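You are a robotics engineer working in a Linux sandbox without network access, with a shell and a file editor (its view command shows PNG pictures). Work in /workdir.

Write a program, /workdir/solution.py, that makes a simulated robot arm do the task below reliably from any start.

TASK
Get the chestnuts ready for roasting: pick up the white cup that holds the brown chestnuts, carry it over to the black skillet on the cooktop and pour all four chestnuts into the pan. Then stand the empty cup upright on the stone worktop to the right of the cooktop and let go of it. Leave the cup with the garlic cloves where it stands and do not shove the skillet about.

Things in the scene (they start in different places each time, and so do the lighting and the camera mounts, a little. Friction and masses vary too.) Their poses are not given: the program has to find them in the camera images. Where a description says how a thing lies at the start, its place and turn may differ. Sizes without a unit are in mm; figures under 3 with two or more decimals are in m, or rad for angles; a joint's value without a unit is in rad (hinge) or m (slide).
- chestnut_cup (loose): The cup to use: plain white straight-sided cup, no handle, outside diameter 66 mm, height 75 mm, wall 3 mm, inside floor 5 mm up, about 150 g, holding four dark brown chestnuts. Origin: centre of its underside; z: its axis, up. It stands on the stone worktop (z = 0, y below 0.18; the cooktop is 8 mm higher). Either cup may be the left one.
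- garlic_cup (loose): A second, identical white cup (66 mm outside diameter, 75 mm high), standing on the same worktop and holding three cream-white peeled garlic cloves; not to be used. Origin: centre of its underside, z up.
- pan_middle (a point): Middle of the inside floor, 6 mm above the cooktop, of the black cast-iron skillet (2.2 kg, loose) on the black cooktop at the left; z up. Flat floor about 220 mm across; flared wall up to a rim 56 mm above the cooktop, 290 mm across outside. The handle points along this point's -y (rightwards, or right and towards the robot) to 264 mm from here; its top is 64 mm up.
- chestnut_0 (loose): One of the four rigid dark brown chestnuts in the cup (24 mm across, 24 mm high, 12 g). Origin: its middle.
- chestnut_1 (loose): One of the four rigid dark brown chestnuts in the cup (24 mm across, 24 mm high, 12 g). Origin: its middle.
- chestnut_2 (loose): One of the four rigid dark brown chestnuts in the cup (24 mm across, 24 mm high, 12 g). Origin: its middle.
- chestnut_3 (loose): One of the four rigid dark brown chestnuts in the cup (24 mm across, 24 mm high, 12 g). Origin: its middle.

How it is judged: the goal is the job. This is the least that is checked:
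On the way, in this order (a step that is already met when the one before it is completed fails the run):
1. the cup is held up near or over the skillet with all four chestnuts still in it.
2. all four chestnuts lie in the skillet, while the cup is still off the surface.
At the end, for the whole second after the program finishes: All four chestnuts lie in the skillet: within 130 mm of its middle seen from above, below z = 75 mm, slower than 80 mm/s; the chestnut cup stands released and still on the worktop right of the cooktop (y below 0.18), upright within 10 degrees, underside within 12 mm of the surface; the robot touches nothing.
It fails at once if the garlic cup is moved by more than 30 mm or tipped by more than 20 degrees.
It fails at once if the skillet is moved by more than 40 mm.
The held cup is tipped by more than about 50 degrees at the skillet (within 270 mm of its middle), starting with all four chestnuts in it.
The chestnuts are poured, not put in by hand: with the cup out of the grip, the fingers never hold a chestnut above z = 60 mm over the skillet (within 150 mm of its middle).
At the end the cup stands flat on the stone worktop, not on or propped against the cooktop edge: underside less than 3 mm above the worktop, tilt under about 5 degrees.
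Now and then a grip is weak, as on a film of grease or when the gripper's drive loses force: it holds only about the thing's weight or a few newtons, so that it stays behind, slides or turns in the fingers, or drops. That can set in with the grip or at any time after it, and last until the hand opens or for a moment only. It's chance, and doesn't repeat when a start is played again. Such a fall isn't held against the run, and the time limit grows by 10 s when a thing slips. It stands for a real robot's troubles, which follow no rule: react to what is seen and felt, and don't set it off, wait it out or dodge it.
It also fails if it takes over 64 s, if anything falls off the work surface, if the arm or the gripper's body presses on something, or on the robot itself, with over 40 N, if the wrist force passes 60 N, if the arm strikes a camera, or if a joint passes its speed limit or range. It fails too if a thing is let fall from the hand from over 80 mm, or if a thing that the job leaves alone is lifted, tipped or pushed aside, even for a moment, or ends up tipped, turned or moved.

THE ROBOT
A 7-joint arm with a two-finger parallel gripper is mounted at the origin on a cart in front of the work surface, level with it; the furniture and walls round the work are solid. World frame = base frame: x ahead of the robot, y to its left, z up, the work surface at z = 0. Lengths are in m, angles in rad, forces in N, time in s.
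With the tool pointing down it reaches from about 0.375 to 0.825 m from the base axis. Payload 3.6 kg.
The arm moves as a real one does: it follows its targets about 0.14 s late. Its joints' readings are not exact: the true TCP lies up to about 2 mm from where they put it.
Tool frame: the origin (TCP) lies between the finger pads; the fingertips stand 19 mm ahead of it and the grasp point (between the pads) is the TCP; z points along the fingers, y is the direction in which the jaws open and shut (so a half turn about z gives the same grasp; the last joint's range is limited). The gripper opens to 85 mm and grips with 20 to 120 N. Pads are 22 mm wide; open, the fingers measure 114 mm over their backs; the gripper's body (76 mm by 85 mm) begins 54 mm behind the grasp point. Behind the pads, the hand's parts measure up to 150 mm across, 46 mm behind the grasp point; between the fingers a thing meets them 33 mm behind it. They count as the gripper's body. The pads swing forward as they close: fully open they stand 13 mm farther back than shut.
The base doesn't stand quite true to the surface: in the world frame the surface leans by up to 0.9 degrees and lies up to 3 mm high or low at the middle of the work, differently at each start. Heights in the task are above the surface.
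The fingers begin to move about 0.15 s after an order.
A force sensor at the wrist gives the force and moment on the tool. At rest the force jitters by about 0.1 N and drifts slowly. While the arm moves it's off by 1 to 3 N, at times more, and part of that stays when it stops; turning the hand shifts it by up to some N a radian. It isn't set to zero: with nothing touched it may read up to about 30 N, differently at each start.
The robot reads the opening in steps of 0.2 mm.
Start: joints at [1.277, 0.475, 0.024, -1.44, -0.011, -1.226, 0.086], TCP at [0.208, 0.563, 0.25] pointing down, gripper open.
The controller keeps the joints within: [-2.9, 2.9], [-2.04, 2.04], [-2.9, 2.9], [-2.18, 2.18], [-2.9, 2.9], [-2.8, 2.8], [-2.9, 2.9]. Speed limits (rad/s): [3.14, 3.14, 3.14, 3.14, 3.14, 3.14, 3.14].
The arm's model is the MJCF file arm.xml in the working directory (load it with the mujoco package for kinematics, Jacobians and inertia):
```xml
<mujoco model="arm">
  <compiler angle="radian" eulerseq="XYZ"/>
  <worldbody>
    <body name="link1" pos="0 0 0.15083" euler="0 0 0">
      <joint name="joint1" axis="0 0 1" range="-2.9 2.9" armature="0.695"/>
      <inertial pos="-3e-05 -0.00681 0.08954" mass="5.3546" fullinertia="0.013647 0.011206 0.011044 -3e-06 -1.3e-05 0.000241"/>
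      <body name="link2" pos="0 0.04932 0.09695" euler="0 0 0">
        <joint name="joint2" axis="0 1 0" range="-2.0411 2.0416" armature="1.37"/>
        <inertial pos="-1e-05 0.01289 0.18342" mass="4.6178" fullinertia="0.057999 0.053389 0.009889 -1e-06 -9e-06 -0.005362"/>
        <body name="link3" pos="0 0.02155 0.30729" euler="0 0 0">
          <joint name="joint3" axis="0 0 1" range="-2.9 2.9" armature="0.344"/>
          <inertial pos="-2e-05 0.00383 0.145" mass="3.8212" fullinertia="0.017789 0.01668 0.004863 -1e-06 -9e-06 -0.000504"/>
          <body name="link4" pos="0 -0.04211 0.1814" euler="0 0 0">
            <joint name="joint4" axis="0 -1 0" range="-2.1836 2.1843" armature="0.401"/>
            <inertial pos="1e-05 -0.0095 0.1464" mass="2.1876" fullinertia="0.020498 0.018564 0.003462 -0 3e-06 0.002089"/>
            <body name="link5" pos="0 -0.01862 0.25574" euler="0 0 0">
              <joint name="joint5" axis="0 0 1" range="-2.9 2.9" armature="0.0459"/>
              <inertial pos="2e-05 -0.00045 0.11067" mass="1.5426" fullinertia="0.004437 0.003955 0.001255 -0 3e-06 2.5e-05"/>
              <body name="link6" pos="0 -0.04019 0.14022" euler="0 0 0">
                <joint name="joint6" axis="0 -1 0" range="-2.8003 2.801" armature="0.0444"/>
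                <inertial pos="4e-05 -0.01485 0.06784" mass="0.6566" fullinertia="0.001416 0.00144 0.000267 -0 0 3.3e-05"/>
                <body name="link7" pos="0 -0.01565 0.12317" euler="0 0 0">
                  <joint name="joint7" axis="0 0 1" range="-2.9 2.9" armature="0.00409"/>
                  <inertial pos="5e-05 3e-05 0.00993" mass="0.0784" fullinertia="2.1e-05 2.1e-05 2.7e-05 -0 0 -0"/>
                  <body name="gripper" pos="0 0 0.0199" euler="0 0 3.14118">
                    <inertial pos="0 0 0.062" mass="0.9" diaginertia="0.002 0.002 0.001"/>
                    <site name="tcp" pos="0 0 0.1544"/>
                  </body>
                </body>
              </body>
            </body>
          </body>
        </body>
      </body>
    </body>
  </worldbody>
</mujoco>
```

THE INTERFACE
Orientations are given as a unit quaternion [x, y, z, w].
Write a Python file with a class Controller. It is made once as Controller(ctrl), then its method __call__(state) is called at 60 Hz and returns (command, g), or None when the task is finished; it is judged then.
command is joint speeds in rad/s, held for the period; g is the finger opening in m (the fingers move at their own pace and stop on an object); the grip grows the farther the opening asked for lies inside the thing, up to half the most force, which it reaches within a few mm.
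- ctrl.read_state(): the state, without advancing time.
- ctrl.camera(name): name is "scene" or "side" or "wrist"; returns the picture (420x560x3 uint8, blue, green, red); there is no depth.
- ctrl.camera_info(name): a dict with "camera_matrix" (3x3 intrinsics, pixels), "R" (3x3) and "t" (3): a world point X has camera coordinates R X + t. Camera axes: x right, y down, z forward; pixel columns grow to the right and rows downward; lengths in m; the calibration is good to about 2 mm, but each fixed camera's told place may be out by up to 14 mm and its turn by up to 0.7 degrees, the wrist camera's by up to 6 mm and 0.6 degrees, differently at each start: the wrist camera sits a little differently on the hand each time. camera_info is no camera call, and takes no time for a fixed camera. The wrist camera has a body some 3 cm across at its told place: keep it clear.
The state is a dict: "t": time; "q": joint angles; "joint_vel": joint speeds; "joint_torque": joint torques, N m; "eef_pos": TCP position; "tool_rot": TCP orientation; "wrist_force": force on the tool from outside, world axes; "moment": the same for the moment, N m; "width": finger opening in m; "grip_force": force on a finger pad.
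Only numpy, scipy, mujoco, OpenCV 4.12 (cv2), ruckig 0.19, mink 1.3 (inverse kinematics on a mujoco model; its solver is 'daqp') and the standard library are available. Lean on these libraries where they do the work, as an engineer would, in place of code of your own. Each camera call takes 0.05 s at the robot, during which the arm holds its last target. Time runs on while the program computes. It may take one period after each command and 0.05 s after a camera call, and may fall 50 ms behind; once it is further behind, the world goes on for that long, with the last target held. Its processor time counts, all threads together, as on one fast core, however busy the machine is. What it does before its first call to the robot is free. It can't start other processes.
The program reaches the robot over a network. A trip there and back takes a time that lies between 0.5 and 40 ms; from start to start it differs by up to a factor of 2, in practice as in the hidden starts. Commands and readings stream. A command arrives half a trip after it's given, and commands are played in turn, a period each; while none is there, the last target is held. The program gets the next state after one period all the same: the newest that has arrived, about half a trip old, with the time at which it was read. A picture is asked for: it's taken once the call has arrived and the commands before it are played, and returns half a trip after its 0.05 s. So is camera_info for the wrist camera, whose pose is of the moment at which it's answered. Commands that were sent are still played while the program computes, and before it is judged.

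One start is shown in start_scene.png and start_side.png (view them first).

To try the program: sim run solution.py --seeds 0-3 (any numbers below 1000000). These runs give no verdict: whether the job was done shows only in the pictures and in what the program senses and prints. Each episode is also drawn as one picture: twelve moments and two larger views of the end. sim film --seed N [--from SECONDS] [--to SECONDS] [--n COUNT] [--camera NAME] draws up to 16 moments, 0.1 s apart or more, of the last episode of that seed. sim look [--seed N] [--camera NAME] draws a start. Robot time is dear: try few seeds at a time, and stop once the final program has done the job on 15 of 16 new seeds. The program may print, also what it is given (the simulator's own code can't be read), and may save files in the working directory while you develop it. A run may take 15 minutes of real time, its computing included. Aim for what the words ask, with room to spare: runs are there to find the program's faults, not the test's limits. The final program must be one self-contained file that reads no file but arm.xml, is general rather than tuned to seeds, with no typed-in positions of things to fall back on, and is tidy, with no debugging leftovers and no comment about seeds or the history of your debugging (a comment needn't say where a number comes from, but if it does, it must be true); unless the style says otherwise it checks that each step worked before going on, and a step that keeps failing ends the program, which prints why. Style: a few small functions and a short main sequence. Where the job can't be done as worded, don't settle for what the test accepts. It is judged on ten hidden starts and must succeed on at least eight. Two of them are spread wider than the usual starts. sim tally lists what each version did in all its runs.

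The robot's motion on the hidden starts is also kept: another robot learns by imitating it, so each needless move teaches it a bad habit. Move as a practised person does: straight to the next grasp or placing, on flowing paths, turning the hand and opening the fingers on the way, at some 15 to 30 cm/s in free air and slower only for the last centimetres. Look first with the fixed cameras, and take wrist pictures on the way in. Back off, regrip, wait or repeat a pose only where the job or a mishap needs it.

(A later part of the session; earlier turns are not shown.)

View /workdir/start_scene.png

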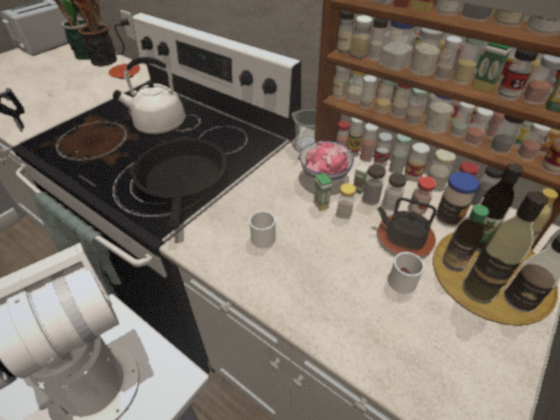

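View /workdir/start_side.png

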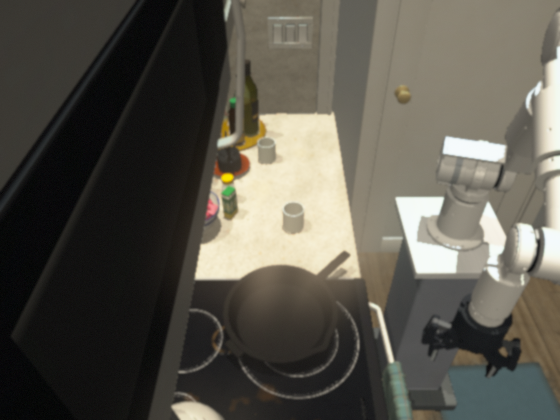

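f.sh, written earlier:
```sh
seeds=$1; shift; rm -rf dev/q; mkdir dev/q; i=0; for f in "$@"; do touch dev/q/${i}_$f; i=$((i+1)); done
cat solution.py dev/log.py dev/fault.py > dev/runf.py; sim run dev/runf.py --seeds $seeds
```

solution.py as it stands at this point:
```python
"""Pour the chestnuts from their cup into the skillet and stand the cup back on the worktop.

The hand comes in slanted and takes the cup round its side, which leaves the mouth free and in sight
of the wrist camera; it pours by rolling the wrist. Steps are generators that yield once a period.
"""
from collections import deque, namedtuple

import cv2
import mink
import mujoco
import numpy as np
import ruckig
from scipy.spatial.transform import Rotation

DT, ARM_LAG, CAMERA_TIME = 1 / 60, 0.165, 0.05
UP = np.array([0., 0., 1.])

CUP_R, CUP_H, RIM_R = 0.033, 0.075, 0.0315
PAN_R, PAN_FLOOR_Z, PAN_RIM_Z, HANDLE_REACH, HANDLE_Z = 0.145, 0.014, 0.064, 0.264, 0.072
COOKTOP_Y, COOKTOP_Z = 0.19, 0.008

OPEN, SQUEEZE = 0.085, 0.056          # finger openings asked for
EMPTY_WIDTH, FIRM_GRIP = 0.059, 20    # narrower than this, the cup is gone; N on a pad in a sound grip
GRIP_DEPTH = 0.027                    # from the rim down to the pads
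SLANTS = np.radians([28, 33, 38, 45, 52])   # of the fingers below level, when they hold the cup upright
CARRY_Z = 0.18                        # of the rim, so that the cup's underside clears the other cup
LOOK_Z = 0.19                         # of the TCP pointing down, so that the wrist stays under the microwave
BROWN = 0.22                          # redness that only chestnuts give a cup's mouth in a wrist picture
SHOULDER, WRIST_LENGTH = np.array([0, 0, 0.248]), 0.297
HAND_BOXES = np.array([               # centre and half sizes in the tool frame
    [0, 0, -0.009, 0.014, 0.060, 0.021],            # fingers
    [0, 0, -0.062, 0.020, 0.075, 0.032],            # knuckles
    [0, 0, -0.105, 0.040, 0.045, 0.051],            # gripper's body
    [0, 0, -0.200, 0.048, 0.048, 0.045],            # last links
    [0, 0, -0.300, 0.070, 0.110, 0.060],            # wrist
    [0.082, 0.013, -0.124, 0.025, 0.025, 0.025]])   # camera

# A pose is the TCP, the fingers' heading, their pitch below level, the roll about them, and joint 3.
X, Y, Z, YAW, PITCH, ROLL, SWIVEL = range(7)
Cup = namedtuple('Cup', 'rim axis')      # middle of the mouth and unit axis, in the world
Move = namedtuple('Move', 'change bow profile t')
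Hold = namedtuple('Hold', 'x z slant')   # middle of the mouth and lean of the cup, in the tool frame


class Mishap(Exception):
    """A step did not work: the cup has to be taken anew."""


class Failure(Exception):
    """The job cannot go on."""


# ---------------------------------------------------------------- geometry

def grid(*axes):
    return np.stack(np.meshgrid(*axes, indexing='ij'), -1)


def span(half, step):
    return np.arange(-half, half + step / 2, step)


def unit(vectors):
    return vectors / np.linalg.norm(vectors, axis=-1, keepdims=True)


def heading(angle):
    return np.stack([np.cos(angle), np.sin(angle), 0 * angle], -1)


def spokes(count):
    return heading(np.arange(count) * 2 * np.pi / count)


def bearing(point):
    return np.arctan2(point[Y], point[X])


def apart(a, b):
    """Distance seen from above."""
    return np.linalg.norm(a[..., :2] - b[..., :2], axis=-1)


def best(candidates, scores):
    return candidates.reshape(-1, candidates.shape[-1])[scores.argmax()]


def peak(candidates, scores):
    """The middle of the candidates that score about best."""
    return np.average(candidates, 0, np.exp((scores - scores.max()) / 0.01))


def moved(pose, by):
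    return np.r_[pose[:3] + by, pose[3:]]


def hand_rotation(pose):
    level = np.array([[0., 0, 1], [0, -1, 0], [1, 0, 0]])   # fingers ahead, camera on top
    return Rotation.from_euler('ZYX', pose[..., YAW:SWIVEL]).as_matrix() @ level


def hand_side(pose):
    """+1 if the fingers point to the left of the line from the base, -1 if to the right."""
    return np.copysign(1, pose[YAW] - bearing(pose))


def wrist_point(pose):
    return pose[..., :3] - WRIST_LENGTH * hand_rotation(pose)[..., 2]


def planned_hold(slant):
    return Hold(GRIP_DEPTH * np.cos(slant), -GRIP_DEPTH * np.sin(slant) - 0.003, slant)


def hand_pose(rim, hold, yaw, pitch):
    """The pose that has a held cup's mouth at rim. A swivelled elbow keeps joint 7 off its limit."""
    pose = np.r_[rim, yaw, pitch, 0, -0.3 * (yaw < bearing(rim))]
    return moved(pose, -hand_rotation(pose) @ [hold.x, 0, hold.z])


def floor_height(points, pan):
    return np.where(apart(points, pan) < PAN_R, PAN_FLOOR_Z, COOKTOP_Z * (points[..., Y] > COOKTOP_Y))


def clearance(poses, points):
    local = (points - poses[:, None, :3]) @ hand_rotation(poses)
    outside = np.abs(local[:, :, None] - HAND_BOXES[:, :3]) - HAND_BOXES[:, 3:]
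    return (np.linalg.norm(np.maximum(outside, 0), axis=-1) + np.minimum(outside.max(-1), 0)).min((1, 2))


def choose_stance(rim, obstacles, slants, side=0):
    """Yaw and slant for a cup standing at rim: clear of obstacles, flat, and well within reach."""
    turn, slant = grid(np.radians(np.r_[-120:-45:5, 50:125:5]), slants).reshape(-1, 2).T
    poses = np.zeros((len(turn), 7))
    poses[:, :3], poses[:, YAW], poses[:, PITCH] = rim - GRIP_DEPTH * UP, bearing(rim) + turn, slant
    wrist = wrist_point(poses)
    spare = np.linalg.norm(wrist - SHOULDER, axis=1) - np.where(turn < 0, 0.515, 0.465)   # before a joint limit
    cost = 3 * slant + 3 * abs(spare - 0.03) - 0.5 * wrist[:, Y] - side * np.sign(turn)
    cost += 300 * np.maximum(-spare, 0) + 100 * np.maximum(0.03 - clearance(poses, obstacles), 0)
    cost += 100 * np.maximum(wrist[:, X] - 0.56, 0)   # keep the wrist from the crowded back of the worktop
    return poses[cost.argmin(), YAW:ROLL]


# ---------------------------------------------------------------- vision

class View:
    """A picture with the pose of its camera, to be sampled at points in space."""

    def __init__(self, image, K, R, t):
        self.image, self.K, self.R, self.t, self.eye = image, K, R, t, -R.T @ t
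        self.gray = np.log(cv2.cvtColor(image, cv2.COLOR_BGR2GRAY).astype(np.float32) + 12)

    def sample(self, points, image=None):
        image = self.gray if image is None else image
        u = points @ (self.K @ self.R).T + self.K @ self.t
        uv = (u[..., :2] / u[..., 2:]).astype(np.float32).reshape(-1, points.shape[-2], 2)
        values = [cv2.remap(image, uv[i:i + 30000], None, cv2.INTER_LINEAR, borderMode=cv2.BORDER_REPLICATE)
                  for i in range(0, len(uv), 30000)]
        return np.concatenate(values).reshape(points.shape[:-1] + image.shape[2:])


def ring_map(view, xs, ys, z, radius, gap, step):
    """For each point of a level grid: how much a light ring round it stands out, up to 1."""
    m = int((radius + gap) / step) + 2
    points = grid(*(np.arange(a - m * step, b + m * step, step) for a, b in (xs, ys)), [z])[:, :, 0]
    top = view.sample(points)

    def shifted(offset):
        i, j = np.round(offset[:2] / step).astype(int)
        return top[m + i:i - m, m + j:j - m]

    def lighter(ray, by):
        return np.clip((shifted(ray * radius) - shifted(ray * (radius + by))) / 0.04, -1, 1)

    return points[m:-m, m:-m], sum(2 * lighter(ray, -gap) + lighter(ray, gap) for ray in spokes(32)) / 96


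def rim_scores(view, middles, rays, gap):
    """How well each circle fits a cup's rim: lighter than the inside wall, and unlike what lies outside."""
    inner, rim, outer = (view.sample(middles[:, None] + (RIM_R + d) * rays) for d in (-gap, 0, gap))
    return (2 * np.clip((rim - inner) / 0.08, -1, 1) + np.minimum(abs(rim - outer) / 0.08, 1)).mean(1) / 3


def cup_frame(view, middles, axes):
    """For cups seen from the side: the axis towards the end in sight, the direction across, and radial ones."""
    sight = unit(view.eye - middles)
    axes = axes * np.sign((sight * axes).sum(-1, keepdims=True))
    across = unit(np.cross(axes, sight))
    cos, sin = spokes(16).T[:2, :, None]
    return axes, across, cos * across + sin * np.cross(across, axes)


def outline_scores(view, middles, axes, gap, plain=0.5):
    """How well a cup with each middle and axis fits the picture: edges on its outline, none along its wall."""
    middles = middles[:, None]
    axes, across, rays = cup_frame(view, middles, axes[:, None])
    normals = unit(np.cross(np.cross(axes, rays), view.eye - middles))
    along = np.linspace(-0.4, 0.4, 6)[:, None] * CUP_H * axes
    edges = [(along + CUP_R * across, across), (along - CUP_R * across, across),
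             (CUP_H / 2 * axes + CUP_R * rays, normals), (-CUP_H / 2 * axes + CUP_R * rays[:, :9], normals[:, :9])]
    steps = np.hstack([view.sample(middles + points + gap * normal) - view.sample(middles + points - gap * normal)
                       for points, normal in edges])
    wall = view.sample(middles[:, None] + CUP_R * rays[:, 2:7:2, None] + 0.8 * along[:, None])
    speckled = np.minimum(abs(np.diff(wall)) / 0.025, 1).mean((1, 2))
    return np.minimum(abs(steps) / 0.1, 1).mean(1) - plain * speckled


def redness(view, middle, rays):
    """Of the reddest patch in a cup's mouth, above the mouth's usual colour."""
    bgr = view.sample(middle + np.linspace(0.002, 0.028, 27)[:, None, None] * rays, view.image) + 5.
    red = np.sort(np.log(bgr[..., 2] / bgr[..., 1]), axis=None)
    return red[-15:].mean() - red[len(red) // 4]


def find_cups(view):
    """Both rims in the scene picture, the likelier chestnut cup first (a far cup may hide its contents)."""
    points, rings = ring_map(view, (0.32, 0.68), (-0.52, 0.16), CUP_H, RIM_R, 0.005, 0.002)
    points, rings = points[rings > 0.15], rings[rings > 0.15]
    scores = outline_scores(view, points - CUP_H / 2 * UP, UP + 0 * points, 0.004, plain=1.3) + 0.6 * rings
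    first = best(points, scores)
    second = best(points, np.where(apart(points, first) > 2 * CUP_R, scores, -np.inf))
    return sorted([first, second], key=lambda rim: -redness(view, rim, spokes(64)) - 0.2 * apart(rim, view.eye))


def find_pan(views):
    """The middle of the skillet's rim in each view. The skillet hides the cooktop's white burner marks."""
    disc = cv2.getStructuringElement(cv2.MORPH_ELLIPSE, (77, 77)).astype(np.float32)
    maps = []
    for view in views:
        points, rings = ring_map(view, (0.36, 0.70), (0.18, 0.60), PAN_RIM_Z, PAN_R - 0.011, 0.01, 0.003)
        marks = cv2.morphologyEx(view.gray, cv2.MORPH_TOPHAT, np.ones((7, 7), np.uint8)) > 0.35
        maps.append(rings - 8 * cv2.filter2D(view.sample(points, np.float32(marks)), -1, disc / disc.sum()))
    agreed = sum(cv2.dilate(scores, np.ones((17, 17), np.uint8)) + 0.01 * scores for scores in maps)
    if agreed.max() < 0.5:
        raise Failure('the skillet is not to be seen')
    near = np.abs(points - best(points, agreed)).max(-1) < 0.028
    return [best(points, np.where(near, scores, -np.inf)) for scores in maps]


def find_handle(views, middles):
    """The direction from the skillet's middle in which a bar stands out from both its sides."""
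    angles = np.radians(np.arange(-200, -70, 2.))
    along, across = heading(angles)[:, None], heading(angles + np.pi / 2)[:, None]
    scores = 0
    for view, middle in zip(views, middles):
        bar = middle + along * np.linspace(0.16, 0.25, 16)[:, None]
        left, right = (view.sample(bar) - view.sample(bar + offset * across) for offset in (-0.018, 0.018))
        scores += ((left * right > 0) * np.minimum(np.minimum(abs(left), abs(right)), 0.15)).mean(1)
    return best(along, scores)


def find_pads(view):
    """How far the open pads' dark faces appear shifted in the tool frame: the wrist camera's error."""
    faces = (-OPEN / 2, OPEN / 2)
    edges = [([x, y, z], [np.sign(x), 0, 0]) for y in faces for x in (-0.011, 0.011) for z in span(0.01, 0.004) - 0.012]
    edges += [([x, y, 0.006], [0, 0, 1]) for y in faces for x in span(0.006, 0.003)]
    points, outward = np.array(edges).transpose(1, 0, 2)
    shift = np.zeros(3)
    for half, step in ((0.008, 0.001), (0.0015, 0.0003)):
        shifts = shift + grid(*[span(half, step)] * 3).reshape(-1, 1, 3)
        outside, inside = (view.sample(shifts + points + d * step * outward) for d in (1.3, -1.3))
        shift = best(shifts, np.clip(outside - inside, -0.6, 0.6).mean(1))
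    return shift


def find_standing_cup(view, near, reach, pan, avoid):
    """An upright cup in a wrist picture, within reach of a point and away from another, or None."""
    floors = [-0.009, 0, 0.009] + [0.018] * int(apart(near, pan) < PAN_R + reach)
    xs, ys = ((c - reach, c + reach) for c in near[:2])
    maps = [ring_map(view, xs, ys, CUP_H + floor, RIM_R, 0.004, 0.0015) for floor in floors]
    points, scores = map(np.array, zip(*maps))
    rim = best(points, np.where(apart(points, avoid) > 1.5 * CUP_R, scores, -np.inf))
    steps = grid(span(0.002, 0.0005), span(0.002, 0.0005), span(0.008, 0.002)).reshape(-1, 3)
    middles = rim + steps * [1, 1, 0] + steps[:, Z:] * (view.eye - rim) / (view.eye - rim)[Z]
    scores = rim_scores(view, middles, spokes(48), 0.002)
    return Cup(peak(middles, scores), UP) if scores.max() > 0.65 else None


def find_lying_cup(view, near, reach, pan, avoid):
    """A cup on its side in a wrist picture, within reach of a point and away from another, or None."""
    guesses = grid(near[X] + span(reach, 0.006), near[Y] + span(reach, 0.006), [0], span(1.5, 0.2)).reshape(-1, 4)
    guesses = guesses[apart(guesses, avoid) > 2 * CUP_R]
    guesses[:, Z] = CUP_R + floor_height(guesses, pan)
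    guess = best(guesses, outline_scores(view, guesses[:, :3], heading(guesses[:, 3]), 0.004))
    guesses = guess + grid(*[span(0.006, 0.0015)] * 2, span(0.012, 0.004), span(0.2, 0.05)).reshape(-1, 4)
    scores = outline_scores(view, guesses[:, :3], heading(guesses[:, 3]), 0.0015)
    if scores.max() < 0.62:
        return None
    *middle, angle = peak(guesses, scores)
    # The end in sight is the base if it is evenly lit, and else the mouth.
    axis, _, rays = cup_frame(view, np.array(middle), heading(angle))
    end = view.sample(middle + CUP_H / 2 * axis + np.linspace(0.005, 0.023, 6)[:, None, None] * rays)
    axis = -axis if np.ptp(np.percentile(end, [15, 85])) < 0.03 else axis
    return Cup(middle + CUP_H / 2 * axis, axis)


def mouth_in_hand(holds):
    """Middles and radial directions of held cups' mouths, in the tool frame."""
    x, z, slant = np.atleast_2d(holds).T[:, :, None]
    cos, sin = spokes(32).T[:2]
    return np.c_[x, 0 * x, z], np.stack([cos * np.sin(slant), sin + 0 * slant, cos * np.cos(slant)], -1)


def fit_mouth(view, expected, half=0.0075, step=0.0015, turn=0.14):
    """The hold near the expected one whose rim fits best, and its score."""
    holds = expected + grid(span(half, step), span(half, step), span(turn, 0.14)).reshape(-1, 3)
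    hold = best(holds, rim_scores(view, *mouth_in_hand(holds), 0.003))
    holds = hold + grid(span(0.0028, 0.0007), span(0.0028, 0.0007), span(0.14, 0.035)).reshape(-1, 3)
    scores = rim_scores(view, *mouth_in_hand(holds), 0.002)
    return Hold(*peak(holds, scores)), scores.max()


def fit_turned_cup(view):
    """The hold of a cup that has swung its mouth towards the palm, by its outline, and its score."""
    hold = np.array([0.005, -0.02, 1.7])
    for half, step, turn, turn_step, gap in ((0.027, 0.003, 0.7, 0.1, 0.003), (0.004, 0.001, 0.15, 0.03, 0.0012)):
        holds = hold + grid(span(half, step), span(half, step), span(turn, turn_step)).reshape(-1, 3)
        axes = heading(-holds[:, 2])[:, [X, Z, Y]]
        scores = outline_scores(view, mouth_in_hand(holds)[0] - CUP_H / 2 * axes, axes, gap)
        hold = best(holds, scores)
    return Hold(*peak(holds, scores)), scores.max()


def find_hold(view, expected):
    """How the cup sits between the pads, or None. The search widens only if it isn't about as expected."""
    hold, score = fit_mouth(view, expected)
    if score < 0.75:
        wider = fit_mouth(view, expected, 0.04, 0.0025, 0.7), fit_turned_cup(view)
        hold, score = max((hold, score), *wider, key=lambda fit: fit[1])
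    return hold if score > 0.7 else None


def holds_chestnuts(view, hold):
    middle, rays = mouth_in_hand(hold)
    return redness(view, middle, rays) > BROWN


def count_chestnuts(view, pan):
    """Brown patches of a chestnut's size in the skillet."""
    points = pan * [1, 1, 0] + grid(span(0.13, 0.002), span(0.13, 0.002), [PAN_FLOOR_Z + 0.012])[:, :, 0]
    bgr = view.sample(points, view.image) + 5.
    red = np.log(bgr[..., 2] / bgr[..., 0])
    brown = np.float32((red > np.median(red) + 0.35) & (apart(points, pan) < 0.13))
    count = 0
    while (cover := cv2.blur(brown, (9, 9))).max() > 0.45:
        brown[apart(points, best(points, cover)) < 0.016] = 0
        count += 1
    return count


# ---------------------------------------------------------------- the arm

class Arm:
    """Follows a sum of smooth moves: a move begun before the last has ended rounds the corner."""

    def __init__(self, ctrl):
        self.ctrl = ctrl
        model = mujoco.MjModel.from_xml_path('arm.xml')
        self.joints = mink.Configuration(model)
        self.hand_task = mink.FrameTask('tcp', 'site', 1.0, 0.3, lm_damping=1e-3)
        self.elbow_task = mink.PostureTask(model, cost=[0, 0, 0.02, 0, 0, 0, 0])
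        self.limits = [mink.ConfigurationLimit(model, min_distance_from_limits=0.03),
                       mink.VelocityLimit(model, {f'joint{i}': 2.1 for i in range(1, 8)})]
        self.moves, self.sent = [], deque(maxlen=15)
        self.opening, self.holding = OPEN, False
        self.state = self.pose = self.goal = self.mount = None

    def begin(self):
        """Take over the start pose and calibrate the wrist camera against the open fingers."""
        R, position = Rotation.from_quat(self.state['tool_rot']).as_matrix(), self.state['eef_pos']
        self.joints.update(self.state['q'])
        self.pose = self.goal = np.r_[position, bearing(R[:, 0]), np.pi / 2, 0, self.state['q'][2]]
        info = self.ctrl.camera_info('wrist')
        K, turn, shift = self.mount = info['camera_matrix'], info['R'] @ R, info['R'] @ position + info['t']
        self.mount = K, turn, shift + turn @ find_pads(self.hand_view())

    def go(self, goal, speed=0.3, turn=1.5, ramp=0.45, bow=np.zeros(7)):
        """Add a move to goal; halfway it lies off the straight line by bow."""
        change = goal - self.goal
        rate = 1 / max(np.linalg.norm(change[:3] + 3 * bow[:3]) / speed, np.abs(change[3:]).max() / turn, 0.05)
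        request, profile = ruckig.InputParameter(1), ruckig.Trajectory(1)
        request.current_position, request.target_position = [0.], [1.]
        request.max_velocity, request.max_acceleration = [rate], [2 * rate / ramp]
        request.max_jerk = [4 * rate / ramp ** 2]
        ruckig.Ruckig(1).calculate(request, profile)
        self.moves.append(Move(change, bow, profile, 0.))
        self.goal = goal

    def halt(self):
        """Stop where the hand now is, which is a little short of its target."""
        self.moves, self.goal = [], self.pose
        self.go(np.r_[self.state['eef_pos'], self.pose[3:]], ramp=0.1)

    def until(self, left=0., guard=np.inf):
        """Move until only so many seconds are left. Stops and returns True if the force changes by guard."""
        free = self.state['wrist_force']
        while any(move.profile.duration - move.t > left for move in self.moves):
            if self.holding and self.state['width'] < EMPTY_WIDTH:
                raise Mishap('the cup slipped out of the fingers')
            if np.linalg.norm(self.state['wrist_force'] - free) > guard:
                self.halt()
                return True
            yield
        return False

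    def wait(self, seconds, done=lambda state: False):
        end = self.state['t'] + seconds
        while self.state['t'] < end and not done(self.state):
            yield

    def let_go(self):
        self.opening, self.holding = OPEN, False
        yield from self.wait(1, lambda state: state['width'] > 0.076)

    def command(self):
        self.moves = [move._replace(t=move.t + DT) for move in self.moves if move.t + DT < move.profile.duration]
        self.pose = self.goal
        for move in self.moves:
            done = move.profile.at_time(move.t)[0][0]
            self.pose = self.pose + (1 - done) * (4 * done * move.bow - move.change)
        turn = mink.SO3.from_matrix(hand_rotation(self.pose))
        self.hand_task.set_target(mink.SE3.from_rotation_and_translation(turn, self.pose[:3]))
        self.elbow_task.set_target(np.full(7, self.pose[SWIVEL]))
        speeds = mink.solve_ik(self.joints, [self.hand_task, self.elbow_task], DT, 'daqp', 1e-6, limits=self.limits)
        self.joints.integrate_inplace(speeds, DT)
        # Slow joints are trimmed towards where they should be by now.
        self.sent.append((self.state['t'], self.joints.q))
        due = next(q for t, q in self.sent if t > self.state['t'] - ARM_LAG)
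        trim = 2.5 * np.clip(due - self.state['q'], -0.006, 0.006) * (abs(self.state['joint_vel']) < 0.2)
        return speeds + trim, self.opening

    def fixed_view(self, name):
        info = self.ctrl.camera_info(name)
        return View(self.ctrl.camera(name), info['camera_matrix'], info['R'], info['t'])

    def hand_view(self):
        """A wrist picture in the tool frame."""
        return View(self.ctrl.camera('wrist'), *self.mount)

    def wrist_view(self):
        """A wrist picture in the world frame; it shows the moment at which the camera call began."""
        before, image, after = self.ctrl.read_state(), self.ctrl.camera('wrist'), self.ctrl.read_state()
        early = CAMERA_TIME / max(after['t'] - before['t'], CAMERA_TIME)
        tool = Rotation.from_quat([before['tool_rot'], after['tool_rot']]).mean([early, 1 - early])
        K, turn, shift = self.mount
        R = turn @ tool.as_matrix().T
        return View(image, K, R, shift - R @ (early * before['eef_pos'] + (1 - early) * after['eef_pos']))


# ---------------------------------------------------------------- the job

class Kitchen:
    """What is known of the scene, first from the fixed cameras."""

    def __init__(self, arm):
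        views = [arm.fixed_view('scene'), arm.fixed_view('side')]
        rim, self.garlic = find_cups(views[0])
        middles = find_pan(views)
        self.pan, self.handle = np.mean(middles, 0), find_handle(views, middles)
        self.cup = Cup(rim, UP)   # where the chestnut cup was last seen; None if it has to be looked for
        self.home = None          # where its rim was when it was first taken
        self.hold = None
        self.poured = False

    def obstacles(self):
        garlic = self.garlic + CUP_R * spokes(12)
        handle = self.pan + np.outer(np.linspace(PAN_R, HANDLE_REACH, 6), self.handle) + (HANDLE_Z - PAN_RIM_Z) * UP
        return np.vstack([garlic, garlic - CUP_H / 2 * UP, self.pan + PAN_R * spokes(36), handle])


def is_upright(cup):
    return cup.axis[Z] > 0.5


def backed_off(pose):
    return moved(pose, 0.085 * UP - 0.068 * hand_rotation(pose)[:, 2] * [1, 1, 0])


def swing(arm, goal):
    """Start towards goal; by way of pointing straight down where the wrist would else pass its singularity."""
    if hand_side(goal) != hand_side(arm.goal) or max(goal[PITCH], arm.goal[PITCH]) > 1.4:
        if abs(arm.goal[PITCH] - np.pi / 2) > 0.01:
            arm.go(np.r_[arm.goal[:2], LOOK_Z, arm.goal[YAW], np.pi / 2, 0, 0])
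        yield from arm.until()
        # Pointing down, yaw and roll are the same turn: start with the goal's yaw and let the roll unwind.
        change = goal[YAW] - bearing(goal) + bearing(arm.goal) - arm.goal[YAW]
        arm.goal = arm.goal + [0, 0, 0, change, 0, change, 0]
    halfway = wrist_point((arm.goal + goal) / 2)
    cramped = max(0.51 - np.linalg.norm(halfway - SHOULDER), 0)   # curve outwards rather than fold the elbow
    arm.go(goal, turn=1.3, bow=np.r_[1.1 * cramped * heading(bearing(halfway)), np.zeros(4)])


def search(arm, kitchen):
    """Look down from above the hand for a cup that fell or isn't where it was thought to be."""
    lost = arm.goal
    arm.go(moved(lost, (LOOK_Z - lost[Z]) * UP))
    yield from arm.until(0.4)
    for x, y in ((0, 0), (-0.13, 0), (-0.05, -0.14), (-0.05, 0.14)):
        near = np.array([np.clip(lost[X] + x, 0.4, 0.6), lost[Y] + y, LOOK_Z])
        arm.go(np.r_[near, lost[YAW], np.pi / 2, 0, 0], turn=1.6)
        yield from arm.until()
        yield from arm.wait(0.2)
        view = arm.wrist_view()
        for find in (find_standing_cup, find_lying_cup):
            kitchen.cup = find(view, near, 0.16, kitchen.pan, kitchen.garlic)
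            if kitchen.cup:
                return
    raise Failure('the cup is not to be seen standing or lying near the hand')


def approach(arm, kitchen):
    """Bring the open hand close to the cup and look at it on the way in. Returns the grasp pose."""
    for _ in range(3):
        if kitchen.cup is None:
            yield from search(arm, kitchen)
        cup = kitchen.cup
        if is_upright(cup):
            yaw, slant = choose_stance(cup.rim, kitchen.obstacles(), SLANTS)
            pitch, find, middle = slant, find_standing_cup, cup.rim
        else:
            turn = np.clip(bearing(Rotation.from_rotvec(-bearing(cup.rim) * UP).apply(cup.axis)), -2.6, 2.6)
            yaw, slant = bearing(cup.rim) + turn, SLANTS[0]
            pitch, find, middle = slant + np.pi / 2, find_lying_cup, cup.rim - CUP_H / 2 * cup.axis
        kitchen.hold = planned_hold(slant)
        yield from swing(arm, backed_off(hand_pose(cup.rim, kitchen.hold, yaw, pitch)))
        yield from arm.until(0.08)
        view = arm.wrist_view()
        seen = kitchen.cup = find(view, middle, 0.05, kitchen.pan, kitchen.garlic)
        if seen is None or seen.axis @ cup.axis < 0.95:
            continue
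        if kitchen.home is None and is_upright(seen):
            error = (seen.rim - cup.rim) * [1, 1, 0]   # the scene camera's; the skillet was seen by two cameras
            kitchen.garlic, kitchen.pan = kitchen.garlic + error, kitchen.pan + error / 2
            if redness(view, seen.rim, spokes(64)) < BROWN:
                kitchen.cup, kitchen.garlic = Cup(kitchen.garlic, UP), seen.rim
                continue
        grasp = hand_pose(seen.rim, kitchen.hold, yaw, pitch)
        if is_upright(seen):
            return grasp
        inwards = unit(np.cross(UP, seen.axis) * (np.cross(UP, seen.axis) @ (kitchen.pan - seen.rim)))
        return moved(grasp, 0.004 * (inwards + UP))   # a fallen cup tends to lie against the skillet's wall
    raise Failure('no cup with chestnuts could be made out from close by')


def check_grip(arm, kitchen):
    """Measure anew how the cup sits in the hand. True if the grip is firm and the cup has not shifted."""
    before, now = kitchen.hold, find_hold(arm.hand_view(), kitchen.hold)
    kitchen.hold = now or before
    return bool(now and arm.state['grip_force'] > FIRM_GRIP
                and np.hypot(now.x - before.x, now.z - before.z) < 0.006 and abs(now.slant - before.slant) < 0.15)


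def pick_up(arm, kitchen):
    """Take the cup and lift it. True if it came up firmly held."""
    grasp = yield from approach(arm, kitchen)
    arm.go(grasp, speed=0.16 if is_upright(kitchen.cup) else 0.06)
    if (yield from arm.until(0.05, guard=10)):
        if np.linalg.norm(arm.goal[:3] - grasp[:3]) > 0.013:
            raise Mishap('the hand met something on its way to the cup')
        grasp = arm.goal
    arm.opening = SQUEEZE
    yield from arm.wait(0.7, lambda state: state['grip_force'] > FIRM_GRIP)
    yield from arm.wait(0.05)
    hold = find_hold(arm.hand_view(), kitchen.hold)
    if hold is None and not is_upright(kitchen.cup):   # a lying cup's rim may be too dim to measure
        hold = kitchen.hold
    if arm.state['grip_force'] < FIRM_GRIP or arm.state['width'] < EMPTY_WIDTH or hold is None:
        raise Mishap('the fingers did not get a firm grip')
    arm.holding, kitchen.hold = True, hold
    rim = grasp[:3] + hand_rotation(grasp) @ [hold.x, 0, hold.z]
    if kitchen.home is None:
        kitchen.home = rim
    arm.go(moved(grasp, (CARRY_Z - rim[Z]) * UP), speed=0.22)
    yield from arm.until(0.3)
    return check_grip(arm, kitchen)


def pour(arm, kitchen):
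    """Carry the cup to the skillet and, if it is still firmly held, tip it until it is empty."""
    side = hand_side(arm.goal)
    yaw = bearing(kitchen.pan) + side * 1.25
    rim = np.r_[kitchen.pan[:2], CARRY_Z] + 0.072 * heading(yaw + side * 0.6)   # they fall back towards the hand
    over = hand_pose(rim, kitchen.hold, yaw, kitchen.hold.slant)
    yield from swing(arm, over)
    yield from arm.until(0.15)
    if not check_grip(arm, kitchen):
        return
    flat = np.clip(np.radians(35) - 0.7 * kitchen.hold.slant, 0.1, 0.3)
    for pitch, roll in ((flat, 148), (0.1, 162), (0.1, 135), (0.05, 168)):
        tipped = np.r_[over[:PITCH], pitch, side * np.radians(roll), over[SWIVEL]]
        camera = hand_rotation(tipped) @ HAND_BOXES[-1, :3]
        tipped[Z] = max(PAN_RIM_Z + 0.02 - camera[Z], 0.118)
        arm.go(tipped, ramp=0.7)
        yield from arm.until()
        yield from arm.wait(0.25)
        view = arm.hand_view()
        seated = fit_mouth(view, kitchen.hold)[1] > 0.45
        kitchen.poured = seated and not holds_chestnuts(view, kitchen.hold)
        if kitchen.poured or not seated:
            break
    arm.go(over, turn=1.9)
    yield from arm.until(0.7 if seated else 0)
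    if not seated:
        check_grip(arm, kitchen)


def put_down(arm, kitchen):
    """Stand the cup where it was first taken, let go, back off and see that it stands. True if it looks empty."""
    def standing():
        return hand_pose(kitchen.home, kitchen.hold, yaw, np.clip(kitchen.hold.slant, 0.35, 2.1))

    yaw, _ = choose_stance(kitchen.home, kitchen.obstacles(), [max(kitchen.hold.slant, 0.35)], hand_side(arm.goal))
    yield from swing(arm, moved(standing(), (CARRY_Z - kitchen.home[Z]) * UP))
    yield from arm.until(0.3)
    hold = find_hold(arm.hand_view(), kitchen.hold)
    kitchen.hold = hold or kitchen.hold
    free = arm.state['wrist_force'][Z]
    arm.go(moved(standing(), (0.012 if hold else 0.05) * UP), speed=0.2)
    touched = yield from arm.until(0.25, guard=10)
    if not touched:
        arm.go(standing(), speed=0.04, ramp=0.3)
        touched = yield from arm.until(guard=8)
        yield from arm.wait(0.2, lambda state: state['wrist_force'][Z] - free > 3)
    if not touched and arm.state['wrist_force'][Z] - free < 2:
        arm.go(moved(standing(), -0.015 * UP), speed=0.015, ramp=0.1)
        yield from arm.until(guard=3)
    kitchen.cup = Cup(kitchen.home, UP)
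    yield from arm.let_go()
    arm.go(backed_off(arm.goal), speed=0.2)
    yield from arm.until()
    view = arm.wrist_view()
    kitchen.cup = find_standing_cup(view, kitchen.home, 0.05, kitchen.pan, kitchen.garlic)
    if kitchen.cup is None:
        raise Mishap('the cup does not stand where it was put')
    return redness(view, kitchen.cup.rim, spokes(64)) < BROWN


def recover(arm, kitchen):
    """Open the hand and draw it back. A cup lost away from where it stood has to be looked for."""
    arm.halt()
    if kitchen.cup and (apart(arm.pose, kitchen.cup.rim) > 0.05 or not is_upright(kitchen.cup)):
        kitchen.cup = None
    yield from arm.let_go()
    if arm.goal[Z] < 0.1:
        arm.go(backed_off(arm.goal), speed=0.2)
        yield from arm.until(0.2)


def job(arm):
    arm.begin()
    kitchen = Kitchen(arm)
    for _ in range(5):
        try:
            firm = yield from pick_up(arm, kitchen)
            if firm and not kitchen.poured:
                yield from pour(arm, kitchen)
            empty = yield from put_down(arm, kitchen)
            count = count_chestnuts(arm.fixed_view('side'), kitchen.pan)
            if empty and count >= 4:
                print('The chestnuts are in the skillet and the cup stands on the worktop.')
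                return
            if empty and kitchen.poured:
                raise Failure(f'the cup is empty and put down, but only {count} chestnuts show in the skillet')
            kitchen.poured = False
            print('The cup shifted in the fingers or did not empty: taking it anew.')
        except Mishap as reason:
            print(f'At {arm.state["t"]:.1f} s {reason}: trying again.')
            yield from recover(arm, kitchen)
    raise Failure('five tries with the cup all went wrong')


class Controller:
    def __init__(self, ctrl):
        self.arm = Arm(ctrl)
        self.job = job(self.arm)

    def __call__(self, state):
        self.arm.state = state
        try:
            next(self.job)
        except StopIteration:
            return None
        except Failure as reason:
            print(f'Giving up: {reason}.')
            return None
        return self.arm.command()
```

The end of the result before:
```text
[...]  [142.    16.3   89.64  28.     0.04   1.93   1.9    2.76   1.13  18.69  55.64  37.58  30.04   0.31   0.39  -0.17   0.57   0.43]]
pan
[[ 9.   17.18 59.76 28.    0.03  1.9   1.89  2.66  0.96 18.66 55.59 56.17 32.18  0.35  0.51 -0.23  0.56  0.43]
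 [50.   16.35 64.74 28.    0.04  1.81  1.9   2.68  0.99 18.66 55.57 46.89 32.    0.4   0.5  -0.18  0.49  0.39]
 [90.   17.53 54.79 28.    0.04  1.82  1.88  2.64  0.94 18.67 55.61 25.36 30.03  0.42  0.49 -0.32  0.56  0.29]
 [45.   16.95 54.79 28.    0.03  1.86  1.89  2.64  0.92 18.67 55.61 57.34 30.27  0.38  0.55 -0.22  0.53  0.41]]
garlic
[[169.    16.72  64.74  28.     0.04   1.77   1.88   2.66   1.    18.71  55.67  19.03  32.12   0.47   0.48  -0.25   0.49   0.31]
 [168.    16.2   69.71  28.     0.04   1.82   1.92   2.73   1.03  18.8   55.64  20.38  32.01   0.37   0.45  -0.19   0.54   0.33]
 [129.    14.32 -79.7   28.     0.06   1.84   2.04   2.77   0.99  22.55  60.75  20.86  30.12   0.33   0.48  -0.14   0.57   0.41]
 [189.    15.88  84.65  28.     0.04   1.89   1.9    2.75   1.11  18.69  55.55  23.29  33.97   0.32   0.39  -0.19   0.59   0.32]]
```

```bash
cd /workdir; python - <<'E'
exec(open('dev/ed.py').read())
rep("        rate = 1 / max(np.linalg.norm(change[:3] + 3 * bow[:3]) / speed, np.abs(change[3:]).max() / turn, 0.05)",
"        length = max(np.linalg.norm(change[:3] + k * bow[:3]) for k in (-2.5, 2.5))\n        rate = 1 / max(length / speed, np.abs(change[3:]).max() / turn, 0.05)")
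rep("-120:-45:5","-120:-55:5")
save()
E
OMP_NUM_THREADS=1 python dev/kin.py | head -14
cat >> dev/fault.py <<'E'
_rs=rim_scores
def find_standing_cup(*a):
    global rim_scores
    L=[]
    def rim_scores(*b): r=_rs(*b); L.append(r.max()); return r
    r=_fs(*a); rim_scores=_rs; print('  standing',r and r.rim,round(float(L[-1]),2)); return r
_fm=fit_mouth
def fit_mouth(*a): r=_fm(*a); print(f'   mouth {r[1]:.2f}',end=''); return r
E
bash dev/f.sh 106,107,110,111,116,117,123,124 | grep -v drawn
```

```text
seed [  0.     9.95  99.5  189.05 199.  ]
t [12.17 12.77 15.13 18.77 19.88]
relyaw [-114.66 -104.64  -64.77   74.71   99.61]
slant [28. 28. 28. 28. 33.]
err [0.03 0.03 0.05 0.06 0.06]
vmax [1.69 1.75 1.81 1.91 2.01]
j4 [1.78 1.86 2.   2.1  2.11]
j7 [2.41 2.53 2.72 2.8  2.83]
j6min [0.77 0.84 0.95 1.06 1.18]
pan [18.66 18.67 22.5  22.82 23.25]
camcentre [55.52 55.53 60.71 60.84 60.86]
garlic [ 18.94  27.21  61.53 291.05 377.11]
cup [30.03 30.04 32.09 34.07 34.71]
speed [0.3  0.3  0.31 0.33 0.34]
seed 106: ran (19.47 s)
  peaks (forces smoothed over 0.04 s; joint_speed as a share of its limit): {'wrist_N': 7.28, 'joint_speed': 0.55}
  printed:
    FAULT None
      standing [ 0.495  -0.1907  0.0733] 0.96
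       mouth 0.98  hold [ 24.9687 -15.742   28.4124]
       mouth 0.96  hold [ 25.0337 -15.8649  28.259 ]
       mouth 1.00  hold [ 24.1823 -14.8704  29.3259]
       mouth 0.60   mouth 0.99  hold [ 24.4435 -15.9603  28.6858]
      standing [ 0.4945 -0.1919  0.0736] 0.96
    The chestnuts are in the skillet and the cup stands on the worktop.
    log 26
seed 107: ran (21.05 s, 0.05 s of it while the program computed)
  peaks (forces smoothed over 0.04 s; joint_speed as a share of its limit): {'wrist_N': 6.71, 'joint_speed': 0.55}
  printed:
    FAULT None
      standing [ 0.439  -0.0832  0.073 ] 1.0
       mouth 1.00  hold [ 23.0223 -16.9546  28.5647]
       mouth 1.00  hold [ 23.4512 -10.6251  24.4761]
       mouth 1.00  hold [ 23.3737 -10.5417  24.5233]
      standing [ 0.4388 -0.0835  0.0732] 1.0
    The cup shifted in the fingers or did not empty: taking it anew.
      standing [ 0.4387 -0.0835  0.073 ] 1.0
       mouth 0.99  hold [ 24.0424 -17.9788  28.4176]
       mouth 1.00  hold [ 24.1873 -18.1764  28.3293]
       mouth 1.00  hold [ 24.0914 -18.3302  28.2074]
       mouth 0.67   mouth 0.95  hold [ 23.797  -18.3025  29.5757]
      standing [ 0.4398 -0.0793  0.074 ] 0.93
    The chestnuts are in the skillet and the cup stands on the worktop.
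    log 28
seed 110: ran (16.32 s, 0.08 s of it while the program computed)
  peaks (forces smoothed over 0.04 s; joint_speed as a share of its limit): {'wrist_N': 7.46, 'joint_speed': 0.55}
  printed:
    FAULT None
      standing [ 0.45   -0.1528  0.0722] 0.98
       mouth 0.98  hold [ 24.4255 -15.8585  26.3052]
       mouth 0.98  hold [ 23.8109 -16.6089  28.128 ]
       mouth 0.99  hold [ 23.7969 -15.7959  27.9106]
       mouth 0.80   mouth 0.99  hold [ 23.8044 -17.3034  29.7507]
      standing [ 0.4472 -0.1526  0.073 ] 0.99
    The chestnuts are in the skillet and the cup stands on the worktop.
    log 25
seed 111: ran (20.87 s, 0.4 s of it while the program computed)
  peaks (forces smoothed over 0.04 s; joint_speed as a share of its limit): {'wrist_N': 6.43, 'joint_speed': 0.24}
  printed:
    FAULT None
      standing [ 0.5416 -0.3921  0.0794] 0.99
       mouth 0.64   mouth 0.60  hold None
    At 6.2 s the fingers did not get a firm grip: trying again.
      standing [ 0.5425 -0.3935  0.079 ] 0.98
       mouth 0.64   mouth 0.62  hold None
    At 9.2 s the fingers did not get a firm grip: trying again.
      standing [ 0.5407 -0.3961  0.0789] 0.97
       mouth 0.66   mouth 0.63  hold None
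    At 12.2 s the fingers did not get a firm grip: trying again.
      standing [ 0.5404 -0.3984  0.0788] 0.98
       mouth 0.63   mouth 0.62  hold None
    At 15.3 s the fingers did not get a firm grip: trying again.
      standing [ 0.5396 -0.4007  0.0792] 0.95
       mouth 0.60   mouth 0.60  hold None
    At 18.3 s the fingers did not get a firm grip: trying again.
    Giving up: five tries with the cup all went wrong.
    log 27
seed 116: ran (17.02 s, 0.05 s of it while the program computed)
  peaks (forces smoothed over 0.04 s; joint_speed as a share of its limit): {'wrist_N': 5.67, 'joint_speed': 0.56}
  printed:
    FAULT None
      standing [ 0.4862 -0.2015  0.0744] 1.0
       mouth 1.00  hold [ 24.2437 -19.0014  28.7281]
       mouth 1.00  hold [ 24.3214 -19.3789  28.252 ]
       mouth 1.00  hold [ 24.3019 -19.5462  27.8341]
       mouth 0.77   mouth 0.90  hold [ 24.217  -20.0671  29.547 ]
      standing [ 0.4863 -0.1971  0.0782] 0.93
    The chestnuts are in the skillet and the cup stands on the worktop.
    log 29
seed 117: ran (19.37 s)
  peaks (forces smoothed over 0.04 s; joint_speed as a share of its limit): {'wrist_N': 7.35, 'joint_speed': 0.56}
  printed:
    FAULT None
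      standing [ 0.5722 -0.1641  0.0746] 1.0
       mouth 1.00  hold [ 25.5413 -15.6922  27.421 ]
       mouth 1.00  hold [ 25.41   -15.7611  27.8468]
       mouth 0.93  hold [ 25.4796 -15.8236  27.606 ]
       mouth 0.85   mouth 0.99  hold [ 24.9826 -14.9287  28.9396]
      standing [ 0.5721 -0.1661  0.0748] 0.94
    The chestnuts are in the skillet and the cup stands on the worktop.
    log 30
seed 123: ran (16.24 s)
  peaks (forces smoothed over 0.04 s; joint_speed as a share of its limit): {'wrist_N': 6.09, 'joint_speed': 0.56}
  printed:
    FAULT None
      standing [ 0.5866 -0.0975  0.076 ] 1.0
       mouth 1.00  hold [ 26.3241 -15.5312  27.2961]
       mouth 1.00  hold [ 26.3113 -15.8122  27.4088]
       mouth 1.00  hold [ 25.7964 -14.7471  28.7359]
       mouth 0.75   mouth 1.00  hold [ 26.1827 -15.7147  27.9993]
      standing [ 0.5875 -0.101   0.0761] 1.0
    The chestnuts are in the skillet and the cup stands on the worktop.
    log 31
seed 124: ran (20.02 s)
  peaks (forces smoothed over 0.04 s; joint_speed as a share of its limit): {'wrist_N': 6.04, 'joint_speed': 0.57}
  printed:
    FAULT None
      standing [ 0.5118 -0.3681  0.0716] 1.0
       mouth 0.99  hold [ 24.1811 -17.3938  28.3519]
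       mouth 0.98  hold [ 24.1667 -17.386   28.3396]
       mouth 0.97  hold [ 23.6407 -16.8415  29.0433]
       mouth 0.67   mouth 0.93  hold [ 24.1963 -17.3417  28.6548]
      standing [ 0.5118 -0.3671  0.073 ] 0.94
    The chestnuts are in the skillet and the cup stands on the worktop.
    log 32
8 run
```

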